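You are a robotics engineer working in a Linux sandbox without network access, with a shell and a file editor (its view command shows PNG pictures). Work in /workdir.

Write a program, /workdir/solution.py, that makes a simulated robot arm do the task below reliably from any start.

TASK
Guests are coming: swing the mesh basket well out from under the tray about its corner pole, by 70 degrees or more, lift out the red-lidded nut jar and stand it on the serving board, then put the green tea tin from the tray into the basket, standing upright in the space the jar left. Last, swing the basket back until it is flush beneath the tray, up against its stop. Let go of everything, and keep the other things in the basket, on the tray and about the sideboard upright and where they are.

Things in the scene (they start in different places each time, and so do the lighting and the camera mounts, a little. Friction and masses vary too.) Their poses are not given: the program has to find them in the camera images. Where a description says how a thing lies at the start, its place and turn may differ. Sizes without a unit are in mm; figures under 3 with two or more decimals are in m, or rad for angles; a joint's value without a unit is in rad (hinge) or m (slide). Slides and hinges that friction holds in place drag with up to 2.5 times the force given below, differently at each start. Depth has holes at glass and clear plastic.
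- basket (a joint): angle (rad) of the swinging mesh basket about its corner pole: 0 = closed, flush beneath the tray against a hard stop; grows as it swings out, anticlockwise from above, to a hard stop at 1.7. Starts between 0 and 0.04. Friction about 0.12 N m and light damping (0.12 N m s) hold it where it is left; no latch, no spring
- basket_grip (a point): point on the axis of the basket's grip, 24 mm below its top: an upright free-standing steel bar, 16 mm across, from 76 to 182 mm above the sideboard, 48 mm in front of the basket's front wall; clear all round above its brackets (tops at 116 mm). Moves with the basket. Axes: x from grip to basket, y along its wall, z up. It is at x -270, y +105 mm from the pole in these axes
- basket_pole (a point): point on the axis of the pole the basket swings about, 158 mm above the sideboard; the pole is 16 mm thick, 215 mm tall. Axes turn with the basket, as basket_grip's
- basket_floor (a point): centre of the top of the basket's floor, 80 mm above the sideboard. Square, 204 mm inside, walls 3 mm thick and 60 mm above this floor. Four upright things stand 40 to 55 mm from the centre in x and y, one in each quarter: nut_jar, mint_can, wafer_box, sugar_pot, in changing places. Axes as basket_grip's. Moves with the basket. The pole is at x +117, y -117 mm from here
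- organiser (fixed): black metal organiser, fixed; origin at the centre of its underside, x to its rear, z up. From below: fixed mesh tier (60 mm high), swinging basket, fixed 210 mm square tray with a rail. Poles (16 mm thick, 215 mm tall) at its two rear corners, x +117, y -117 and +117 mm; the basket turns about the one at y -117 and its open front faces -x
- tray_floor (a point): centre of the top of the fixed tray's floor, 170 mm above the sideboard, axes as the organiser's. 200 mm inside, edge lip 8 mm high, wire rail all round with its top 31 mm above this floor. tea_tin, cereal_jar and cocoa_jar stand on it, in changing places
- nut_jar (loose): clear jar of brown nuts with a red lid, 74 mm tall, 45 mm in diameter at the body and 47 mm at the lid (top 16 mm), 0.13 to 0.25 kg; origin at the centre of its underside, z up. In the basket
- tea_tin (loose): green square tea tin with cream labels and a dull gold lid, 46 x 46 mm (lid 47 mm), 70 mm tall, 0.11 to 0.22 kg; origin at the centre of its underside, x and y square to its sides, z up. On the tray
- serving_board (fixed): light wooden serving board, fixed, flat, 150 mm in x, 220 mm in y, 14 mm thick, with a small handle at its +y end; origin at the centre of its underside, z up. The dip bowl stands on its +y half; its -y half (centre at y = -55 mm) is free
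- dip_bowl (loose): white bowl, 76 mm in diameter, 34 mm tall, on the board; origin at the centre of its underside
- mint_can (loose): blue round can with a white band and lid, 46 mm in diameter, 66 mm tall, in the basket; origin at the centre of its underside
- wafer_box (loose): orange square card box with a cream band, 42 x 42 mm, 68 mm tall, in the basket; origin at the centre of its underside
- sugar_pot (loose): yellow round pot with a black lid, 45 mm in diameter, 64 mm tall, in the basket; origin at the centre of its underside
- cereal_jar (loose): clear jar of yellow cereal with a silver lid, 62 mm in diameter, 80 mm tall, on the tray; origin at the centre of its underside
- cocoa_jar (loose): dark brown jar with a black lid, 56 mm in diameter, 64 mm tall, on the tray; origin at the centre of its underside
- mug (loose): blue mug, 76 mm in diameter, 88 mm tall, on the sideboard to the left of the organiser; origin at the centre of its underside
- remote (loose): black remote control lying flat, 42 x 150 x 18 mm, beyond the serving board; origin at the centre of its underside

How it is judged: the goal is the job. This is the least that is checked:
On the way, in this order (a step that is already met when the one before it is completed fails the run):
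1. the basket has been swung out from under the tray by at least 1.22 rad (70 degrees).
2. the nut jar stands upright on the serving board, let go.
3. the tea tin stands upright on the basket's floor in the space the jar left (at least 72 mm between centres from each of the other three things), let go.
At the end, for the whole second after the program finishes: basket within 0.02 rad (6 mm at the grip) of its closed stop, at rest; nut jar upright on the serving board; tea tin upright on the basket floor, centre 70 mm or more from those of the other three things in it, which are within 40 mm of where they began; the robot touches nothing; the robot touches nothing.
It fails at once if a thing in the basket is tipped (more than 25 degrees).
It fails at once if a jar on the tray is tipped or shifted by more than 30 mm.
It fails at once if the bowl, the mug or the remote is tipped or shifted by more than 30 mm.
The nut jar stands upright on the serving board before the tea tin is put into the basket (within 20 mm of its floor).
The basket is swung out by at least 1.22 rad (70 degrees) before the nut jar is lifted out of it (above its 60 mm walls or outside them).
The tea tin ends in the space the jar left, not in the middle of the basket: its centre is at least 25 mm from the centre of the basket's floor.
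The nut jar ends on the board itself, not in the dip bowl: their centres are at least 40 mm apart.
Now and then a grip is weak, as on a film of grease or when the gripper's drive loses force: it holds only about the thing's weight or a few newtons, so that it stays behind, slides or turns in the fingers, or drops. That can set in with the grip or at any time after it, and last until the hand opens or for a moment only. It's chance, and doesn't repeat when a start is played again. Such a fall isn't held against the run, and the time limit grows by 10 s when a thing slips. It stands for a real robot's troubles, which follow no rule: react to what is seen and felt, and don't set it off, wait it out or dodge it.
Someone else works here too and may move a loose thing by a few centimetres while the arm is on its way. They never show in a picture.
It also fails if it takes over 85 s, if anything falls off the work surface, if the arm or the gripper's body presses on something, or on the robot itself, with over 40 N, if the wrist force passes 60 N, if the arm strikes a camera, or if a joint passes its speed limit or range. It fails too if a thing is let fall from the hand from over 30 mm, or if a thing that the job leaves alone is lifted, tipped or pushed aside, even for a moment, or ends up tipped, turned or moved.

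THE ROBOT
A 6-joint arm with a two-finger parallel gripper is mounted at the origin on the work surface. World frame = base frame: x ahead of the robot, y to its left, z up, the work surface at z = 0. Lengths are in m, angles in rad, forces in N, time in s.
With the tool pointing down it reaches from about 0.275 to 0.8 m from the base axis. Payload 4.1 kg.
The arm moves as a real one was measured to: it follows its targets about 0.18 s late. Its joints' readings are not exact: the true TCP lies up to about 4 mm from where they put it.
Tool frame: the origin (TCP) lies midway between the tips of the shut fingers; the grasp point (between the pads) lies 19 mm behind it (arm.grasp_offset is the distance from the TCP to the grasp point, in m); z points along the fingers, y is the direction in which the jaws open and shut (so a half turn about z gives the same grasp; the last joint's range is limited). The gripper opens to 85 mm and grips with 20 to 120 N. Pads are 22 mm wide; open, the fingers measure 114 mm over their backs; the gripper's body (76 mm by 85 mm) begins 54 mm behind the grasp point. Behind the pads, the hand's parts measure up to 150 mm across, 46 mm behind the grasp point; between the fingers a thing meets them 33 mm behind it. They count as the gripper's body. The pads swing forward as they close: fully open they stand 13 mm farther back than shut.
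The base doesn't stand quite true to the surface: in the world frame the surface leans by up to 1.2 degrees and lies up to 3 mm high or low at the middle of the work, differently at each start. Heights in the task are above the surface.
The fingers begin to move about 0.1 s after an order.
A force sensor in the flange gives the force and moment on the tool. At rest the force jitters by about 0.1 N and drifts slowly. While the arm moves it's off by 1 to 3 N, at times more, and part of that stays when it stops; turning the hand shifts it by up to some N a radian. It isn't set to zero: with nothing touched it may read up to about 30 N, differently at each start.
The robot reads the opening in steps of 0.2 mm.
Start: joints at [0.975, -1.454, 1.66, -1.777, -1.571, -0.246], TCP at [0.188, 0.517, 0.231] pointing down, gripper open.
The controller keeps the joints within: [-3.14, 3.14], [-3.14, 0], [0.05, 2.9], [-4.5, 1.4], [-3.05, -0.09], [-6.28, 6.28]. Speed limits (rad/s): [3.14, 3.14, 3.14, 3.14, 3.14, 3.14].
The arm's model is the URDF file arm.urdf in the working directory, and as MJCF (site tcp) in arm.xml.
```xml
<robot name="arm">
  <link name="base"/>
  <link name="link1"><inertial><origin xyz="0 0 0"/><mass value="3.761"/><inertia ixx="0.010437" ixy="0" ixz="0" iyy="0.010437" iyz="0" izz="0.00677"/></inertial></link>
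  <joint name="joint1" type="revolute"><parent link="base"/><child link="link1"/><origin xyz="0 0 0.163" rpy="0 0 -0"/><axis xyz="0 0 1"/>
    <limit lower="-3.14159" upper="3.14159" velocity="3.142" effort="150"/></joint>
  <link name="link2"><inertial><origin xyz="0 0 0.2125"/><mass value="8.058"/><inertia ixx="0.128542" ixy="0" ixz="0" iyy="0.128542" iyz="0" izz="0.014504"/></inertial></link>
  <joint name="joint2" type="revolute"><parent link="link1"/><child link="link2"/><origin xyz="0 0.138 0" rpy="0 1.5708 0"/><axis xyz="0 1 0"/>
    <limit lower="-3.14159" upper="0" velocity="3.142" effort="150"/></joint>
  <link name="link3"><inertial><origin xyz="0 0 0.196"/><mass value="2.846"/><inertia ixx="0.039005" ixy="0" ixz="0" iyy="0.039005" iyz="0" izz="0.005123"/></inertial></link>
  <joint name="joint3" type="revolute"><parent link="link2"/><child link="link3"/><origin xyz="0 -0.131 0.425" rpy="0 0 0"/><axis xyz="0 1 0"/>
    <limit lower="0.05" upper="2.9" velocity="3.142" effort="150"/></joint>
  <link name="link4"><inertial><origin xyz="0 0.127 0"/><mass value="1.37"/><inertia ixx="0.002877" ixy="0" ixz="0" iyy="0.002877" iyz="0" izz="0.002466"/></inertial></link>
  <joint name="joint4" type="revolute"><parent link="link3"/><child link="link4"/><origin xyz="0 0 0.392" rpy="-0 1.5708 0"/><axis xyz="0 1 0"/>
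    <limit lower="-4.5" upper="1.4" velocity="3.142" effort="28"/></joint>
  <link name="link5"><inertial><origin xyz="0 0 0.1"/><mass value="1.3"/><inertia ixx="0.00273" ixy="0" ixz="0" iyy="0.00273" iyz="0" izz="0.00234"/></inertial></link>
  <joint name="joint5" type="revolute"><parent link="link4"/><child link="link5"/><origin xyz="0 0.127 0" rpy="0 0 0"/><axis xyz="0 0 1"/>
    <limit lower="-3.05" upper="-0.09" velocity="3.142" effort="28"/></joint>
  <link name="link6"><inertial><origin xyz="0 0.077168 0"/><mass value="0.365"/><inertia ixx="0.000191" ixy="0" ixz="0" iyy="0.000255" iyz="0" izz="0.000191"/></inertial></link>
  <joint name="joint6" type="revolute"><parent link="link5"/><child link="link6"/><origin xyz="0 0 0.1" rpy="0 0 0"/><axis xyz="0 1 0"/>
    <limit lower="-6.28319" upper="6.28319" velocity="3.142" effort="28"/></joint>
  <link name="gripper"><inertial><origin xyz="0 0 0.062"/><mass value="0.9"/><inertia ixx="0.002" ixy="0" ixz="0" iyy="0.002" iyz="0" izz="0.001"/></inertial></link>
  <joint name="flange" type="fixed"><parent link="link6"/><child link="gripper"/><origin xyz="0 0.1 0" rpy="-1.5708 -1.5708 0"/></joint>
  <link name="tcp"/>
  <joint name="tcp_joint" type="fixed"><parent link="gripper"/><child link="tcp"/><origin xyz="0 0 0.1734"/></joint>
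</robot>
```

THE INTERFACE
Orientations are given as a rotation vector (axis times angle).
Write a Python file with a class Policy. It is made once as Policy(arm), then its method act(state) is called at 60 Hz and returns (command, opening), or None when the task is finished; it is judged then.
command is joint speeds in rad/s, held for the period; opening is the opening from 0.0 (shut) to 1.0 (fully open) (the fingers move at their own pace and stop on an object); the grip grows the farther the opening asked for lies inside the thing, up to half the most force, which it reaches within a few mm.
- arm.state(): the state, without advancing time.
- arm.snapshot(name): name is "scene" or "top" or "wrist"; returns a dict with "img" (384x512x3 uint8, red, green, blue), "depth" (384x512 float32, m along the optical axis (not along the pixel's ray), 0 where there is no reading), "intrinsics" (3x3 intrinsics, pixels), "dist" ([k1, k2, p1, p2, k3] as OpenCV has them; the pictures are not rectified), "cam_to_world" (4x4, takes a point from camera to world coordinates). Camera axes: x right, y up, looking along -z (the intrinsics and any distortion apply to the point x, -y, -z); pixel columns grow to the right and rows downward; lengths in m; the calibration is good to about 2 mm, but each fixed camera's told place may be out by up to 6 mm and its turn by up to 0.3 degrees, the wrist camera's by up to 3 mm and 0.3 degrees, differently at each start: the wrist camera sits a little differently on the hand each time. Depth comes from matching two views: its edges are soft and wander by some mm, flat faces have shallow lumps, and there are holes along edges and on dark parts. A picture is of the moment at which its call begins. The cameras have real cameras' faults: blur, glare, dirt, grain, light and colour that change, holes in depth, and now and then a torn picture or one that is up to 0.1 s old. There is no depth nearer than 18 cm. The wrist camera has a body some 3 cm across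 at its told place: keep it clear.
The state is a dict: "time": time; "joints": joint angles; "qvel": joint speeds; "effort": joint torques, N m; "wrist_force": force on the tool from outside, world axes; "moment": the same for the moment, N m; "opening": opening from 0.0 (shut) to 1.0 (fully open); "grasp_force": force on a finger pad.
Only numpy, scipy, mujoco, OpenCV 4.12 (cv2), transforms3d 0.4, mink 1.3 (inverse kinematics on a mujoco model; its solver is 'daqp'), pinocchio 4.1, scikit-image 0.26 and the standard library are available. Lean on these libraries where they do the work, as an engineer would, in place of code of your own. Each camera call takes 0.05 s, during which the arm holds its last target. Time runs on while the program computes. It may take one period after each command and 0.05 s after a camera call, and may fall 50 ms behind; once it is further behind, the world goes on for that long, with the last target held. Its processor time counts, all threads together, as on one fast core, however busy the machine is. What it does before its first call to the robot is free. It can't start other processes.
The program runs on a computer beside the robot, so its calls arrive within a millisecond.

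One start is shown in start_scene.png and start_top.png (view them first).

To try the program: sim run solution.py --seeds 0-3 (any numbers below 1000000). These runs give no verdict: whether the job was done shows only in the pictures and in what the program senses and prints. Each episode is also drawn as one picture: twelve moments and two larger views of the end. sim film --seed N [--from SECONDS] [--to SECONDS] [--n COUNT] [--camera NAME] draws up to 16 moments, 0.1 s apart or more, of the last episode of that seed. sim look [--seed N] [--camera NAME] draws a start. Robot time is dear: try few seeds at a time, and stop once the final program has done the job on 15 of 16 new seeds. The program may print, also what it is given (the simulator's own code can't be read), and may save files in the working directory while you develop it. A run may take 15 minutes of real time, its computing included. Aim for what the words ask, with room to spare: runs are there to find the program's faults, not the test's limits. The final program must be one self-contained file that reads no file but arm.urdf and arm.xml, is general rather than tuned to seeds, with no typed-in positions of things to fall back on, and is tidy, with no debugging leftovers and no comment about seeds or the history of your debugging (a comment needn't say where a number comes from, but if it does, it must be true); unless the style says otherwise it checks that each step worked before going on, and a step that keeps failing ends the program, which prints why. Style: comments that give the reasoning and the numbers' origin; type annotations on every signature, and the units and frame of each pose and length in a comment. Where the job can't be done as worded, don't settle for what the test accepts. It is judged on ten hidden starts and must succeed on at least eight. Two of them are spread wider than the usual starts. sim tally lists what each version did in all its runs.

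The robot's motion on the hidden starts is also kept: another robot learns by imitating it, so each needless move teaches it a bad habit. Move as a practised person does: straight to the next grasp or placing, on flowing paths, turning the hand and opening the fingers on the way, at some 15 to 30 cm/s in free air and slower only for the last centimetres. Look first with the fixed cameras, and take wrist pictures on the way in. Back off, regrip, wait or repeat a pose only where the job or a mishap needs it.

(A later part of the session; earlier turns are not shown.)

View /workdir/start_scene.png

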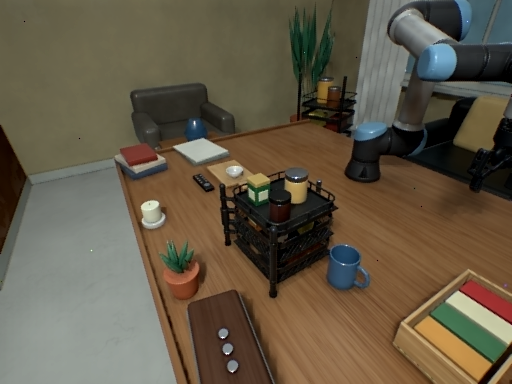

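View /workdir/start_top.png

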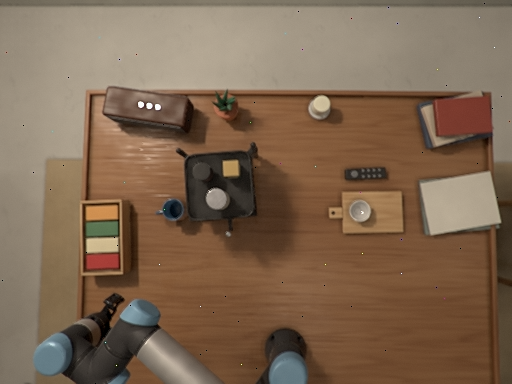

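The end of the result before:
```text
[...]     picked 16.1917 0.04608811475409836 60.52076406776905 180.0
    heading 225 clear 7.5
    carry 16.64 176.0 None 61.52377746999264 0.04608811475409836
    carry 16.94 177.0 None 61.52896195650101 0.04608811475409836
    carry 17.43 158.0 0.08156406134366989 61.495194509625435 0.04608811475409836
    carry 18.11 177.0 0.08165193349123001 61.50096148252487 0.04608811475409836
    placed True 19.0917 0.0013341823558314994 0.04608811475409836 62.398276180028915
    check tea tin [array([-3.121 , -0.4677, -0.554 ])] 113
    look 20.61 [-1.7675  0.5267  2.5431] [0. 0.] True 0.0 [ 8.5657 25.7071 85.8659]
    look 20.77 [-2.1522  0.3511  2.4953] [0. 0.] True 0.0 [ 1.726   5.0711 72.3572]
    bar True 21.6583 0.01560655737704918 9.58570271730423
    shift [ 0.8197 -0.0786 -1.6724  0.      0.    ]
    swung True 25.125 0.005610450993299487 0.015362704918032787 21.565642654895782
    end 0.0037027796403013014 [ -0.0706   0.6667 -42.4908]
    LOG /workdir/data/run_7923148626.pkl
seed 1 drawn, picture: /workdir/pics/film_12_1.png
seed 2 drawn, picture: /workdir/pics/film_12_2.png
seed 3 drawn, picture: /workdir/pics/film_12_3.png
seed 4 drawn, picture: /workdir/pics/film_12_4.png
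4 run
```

```bash
cd /workdir; python dev/plot.py data/run_7938474107.pkl; python - <<'E'
import pickle,numpy as np
L,S=pickle.load(open('/workdir/data/run_7938474107.pkl','rb'))
for s,c,p,T in L:
    if 8.6<s['time']<9.4: print('%.3f'%s['time'],'%.1f %.1f'%(s['opening']*85,s['grasp_force']),np.round(s['wrist_force'],1),round(p[2],4))
E
python dev/show.py data/run_7920198075.pkl 'range(9,20)'
```

View /workdir/pics/c.png

View /workdir/pics/film_12_2.png

View /workdir/pics/a.png

```text
8.608 54.6 0.0 [-1.9 -3.7 -4.8] 0.1168
8.625 52.2 0.0 [-1.7 -4.1 -4.5] 0.1168
8.642 49.5 0.0 [-2.2 -4.2 -4.6] 0.1168
8.658 47.1 0.3 [-3.  -3.9 -4.8] 0.1168
8.675 45.4 59.6 [-4.6 -2.8  8.8] 0.1168
8.692 45.4 59.9 [-3.6 -4.   4.1] 0.1178
8.758 45.4 60.0 [-4.8 -4.   6.1] 0.1186
8.775 45.4 60.0 [-5.  -4.   5.7] 0.1197
8.792 45.4 60.0 [-4.7 -3.8  5.9] 0.1209
8.808 45.4 59.9 [-4.  -3.9  4. ] 0.1225
8.825 45.4 60.3 [-3.  -4.9  0.5] 0.1243
8.842 45.4 61.0 [-1.2 -5.4 -3.9] 0.1263
8.858 45.4 61.4 [-2.1 -4.5 -6.9] 0.1286
8.875 45.4 61.4 [-2.2 -4.1 -7.5] 0.1312
8.892 45.4 61.4 [-2.2 -4.4 -7.8] 0.1339
8.908 45.4 61.4 [-2.5 -4.6 -8.4] 0.137
8.925 45.6 47.2 [-2.4 -4.1 -8.2] 0.1403
8.942 46.1 25.8 [-2.4 -4.2 -8.5] 0.1436
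8.958 46.3 14.5 [-2.6 -3.8 -7.8] 0.1469
8.975 46.3 10.0 [-2.2 -4.  -7.2] 0.1503
8.992 46.3 8.3 [-1.7 -4.1 -7. ] 0.1536
9.008 46.6 7.2 [-4.4 -1.2 -7.9] 0.1569
9.025 46.6 7.0 [-1.7 -5.  -6.8] 0.1603
9.042 46.6 6.7 [-1.7 -4.1 -7. ] 0.1636
9.058 46.6 6.4 [-1.6 -4.1 -6.4] 0.1669
9.075 46.6 6.1 [-2.6 -4.6 -6.6] 0.1703
9.092 46.3 5.4 [-2.5 -4.1 -6.5] 0.1736
9.108 46.3 4.5 [-2.9 -4.6 -5.7] 0.1769
9.125 46.3 3.6 [-2.7 -3.7 -5.2] 0.1846
9.142 46.3 2.5 [-2.2 -3.5 -5. ] 0.1909
9.208 39.5 0.0 [-1.9 -4.2 -4. ] 0.1605
9.225 37.8 0.0 [-0.7 -3.8 -4. ] 0.1605
9.242 37.3 0.0 [-1.1 -3.6 -4.2] 0.1605
9.258 37.1 0.0 [-2.2 -3.6 -2.4] 0.1605
9.275 37.1 0.0 [-2.3 -3.9  0.1] 0.1605
9.292 37.1 0.0 [-1.5 -3.1  0.6] 0.1605
9.308 37.1 0.0 [-1.4 -3.6 -1.5] 0.1605
9.325 37.1 0.0 [-1.9 -3.8 -2.7] 0.1605
9.342 37.1 0.0 [-2.2 -4.5 -4. ] 0.1605
9.358 37.1 0.0 [-2.  -4.9 -4.7] 0.1605
9.375 37.1 0.0 [-2.2 -5.3 -5.2] 0.1605
9.392 37.1 0.0 [-2.2 -4.2 -5.7] 0.1605
Traceback (most recent call last):
  File "/workdir/dev/show.py", line 6, in <module>
    if len(sys.argv)>2: sel=[sel[i] for i in eval(sys.argv[2])]
                             ~~~^^^
IndexError: list index out of range
```

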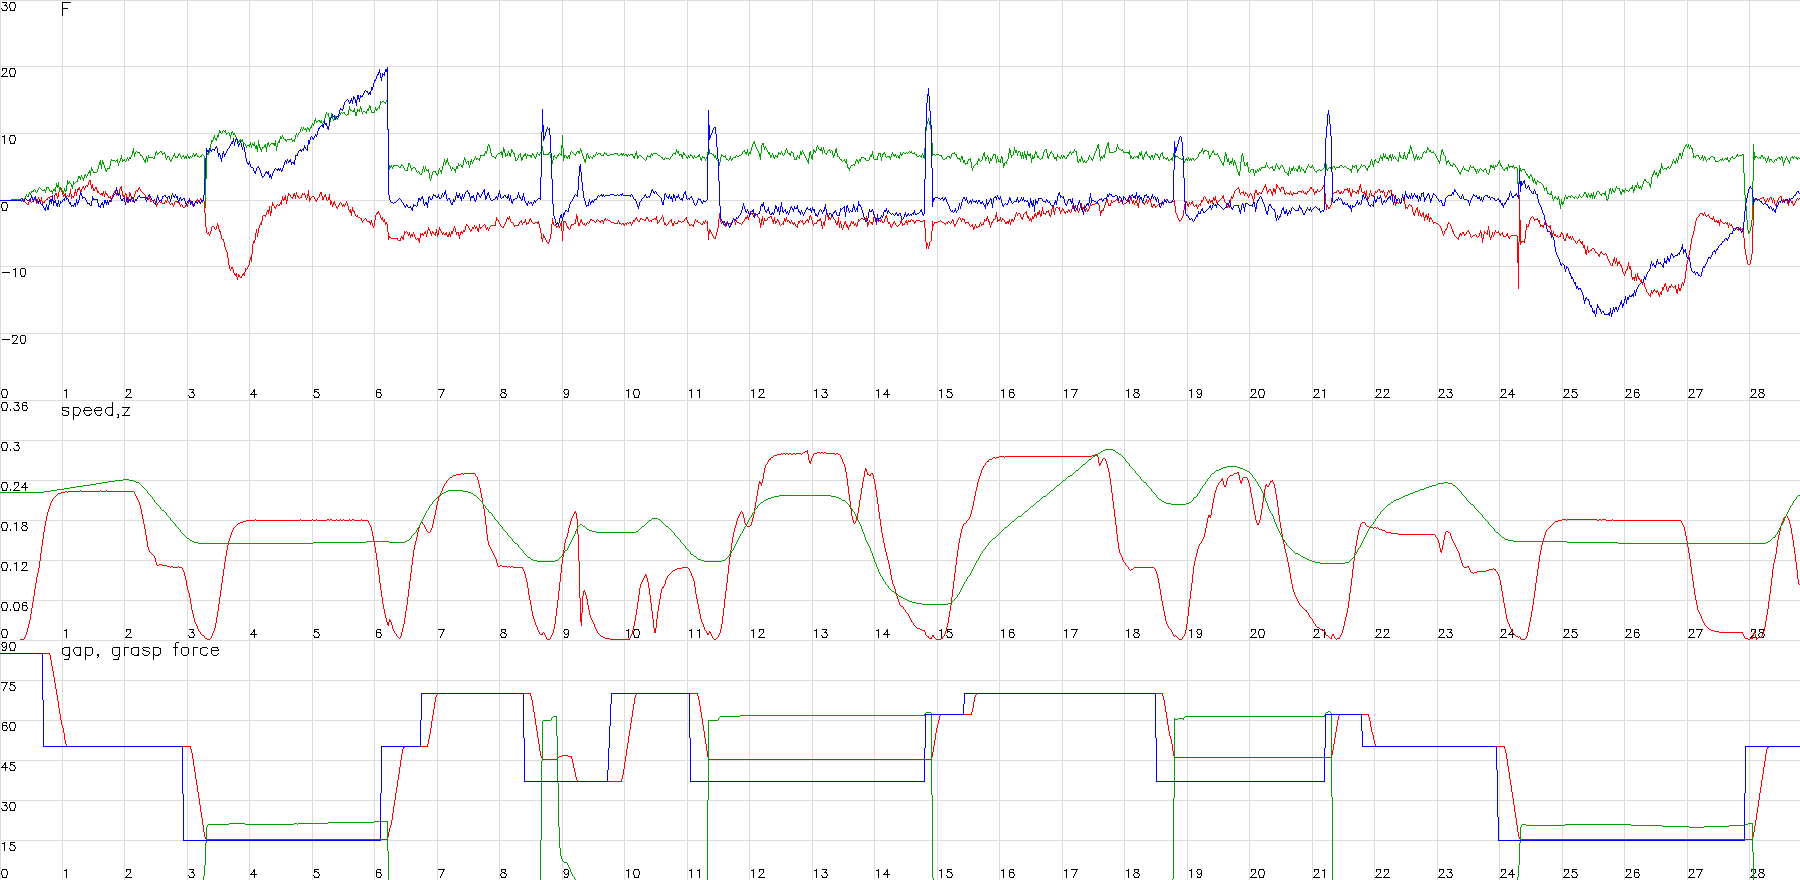

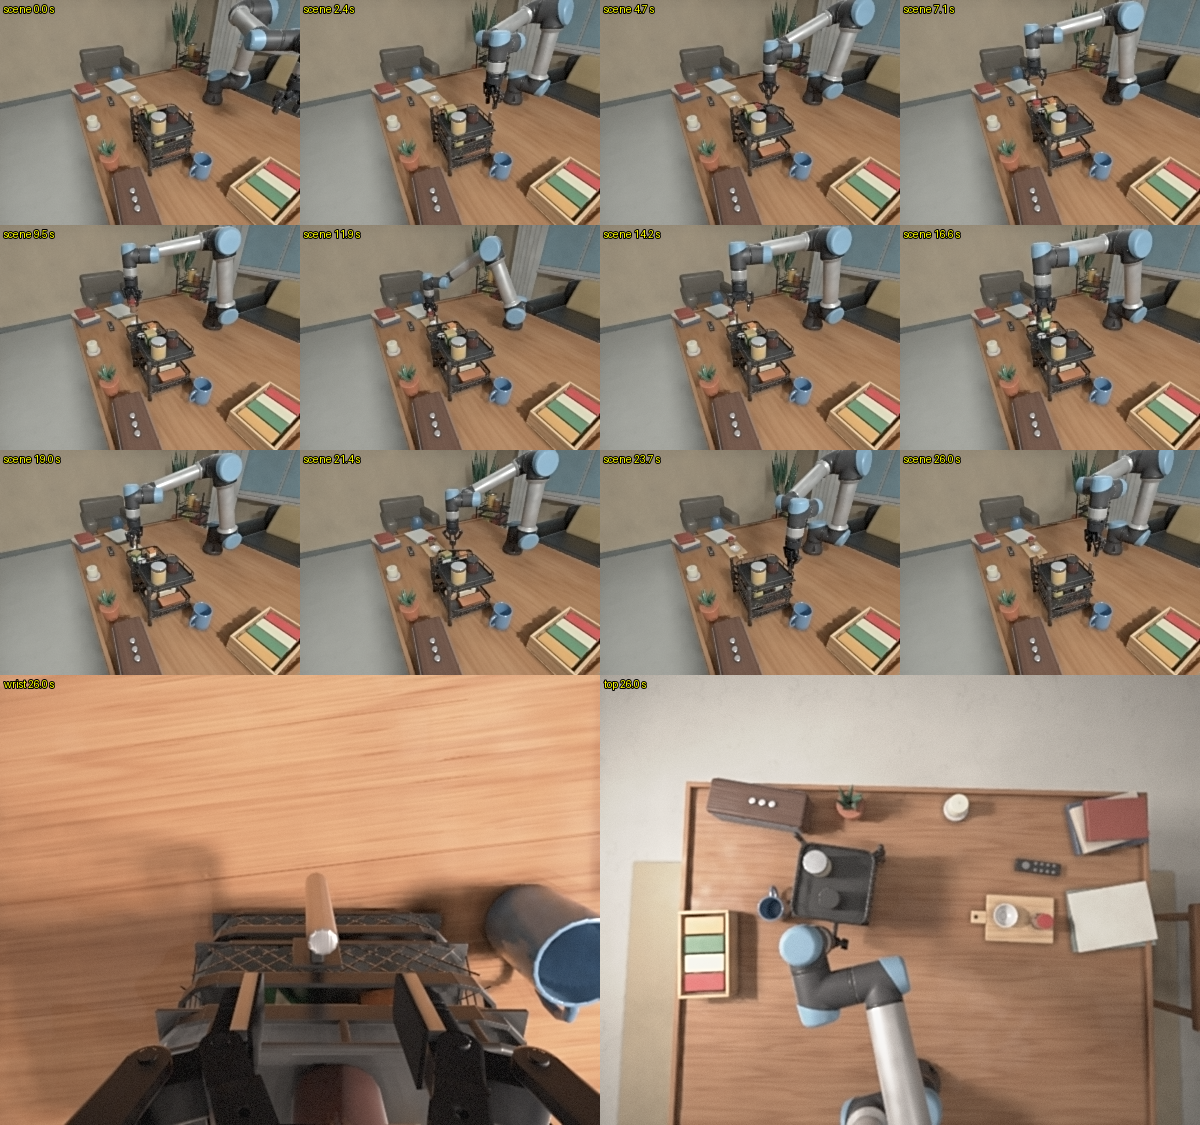

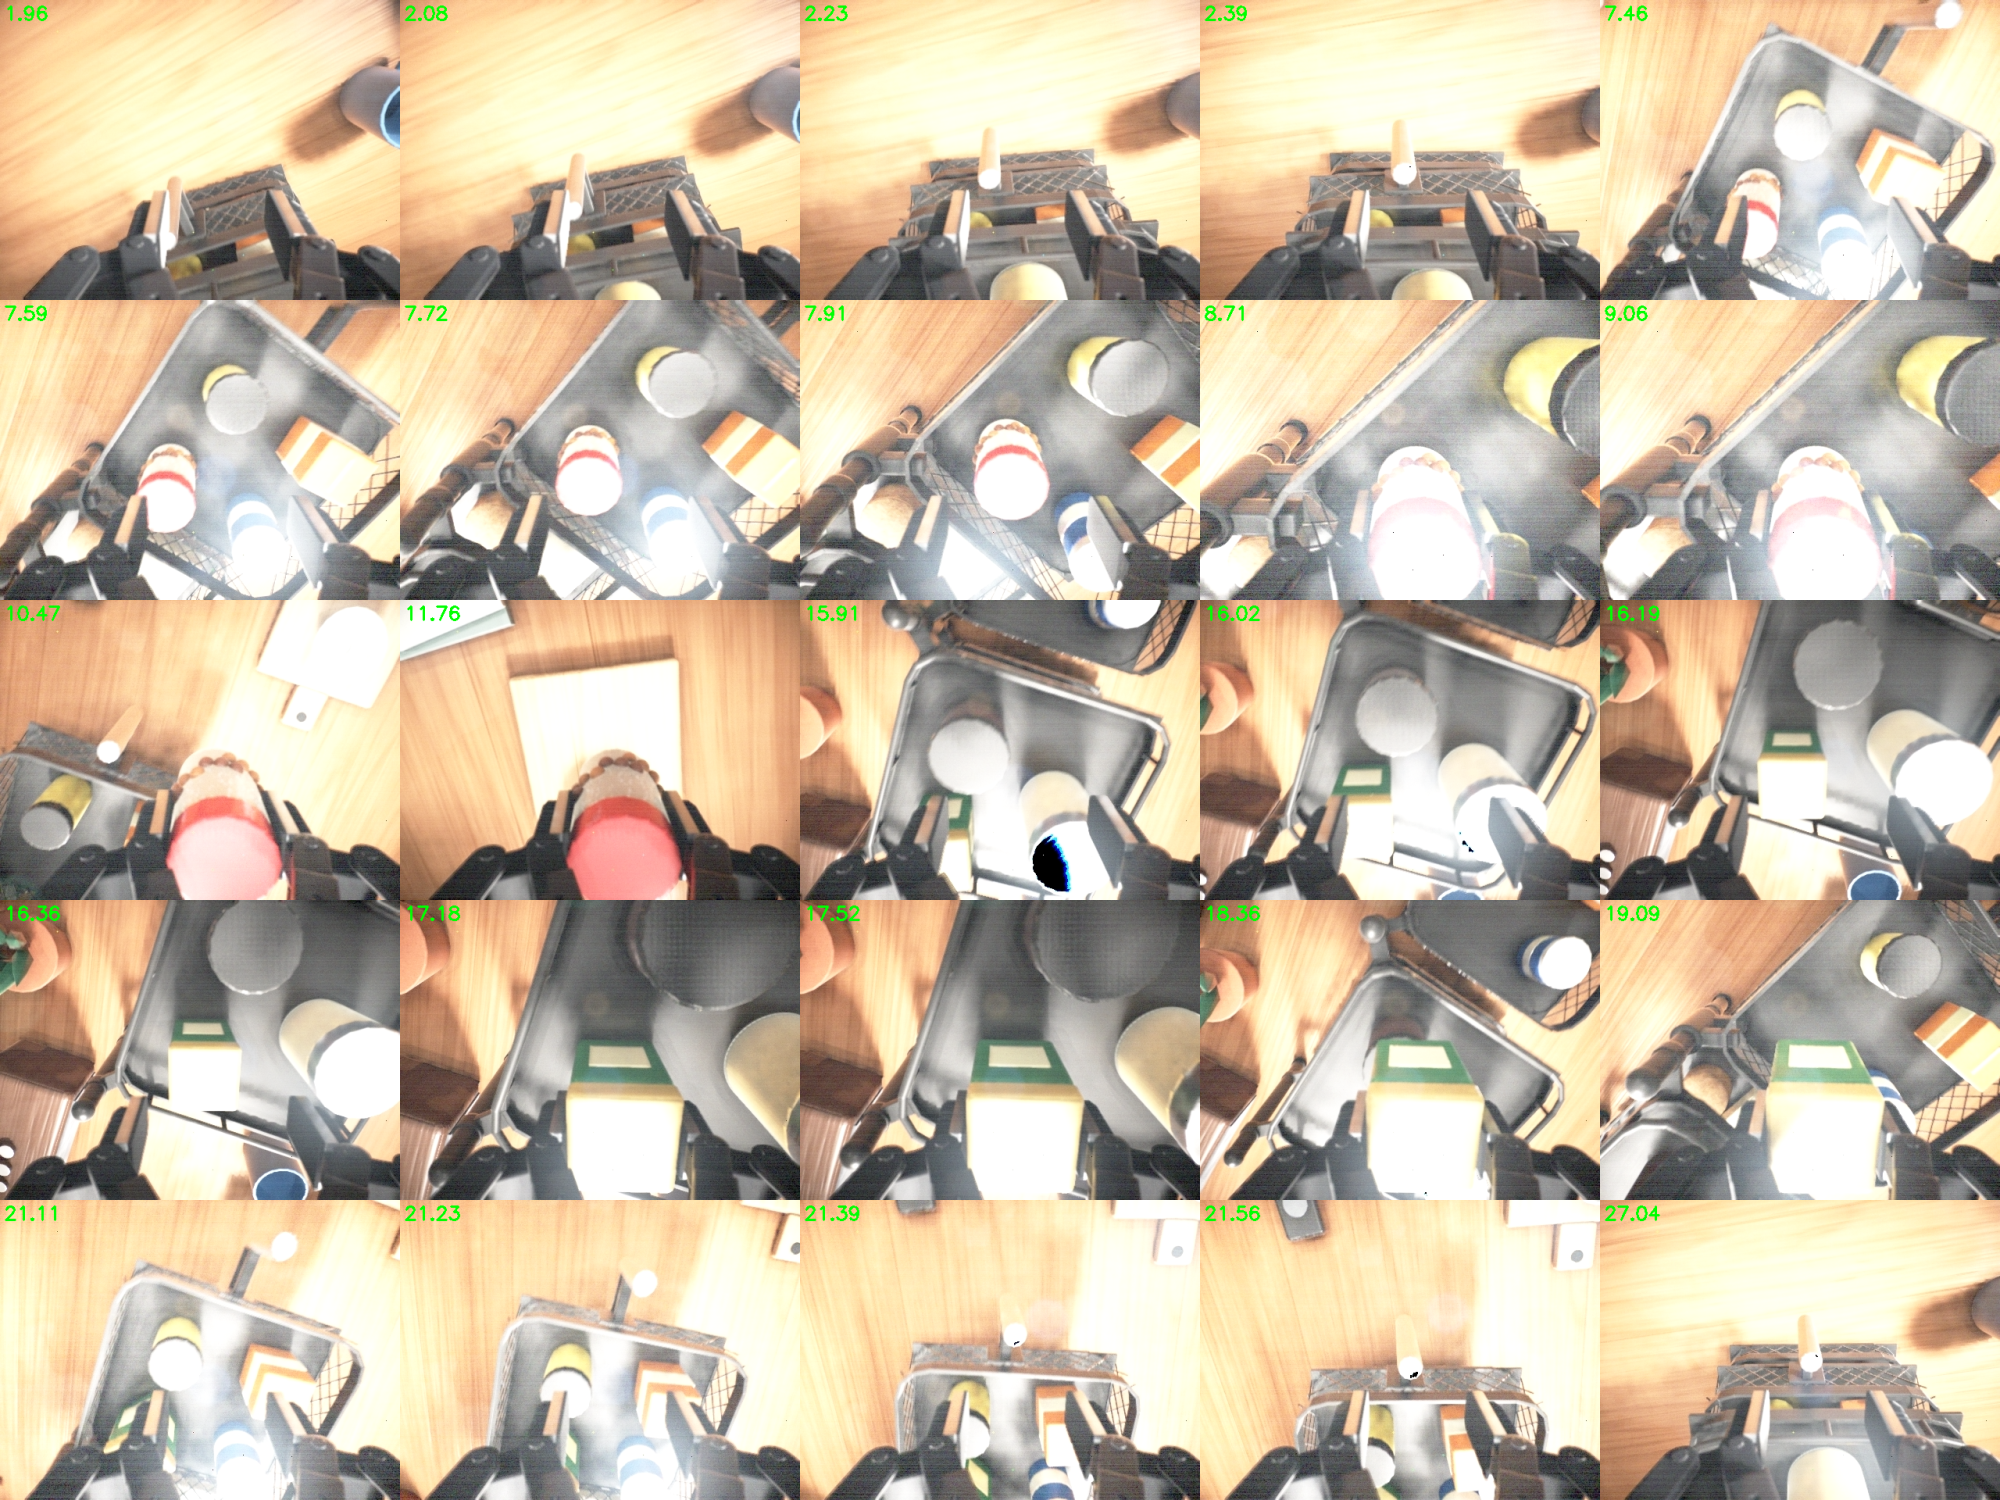

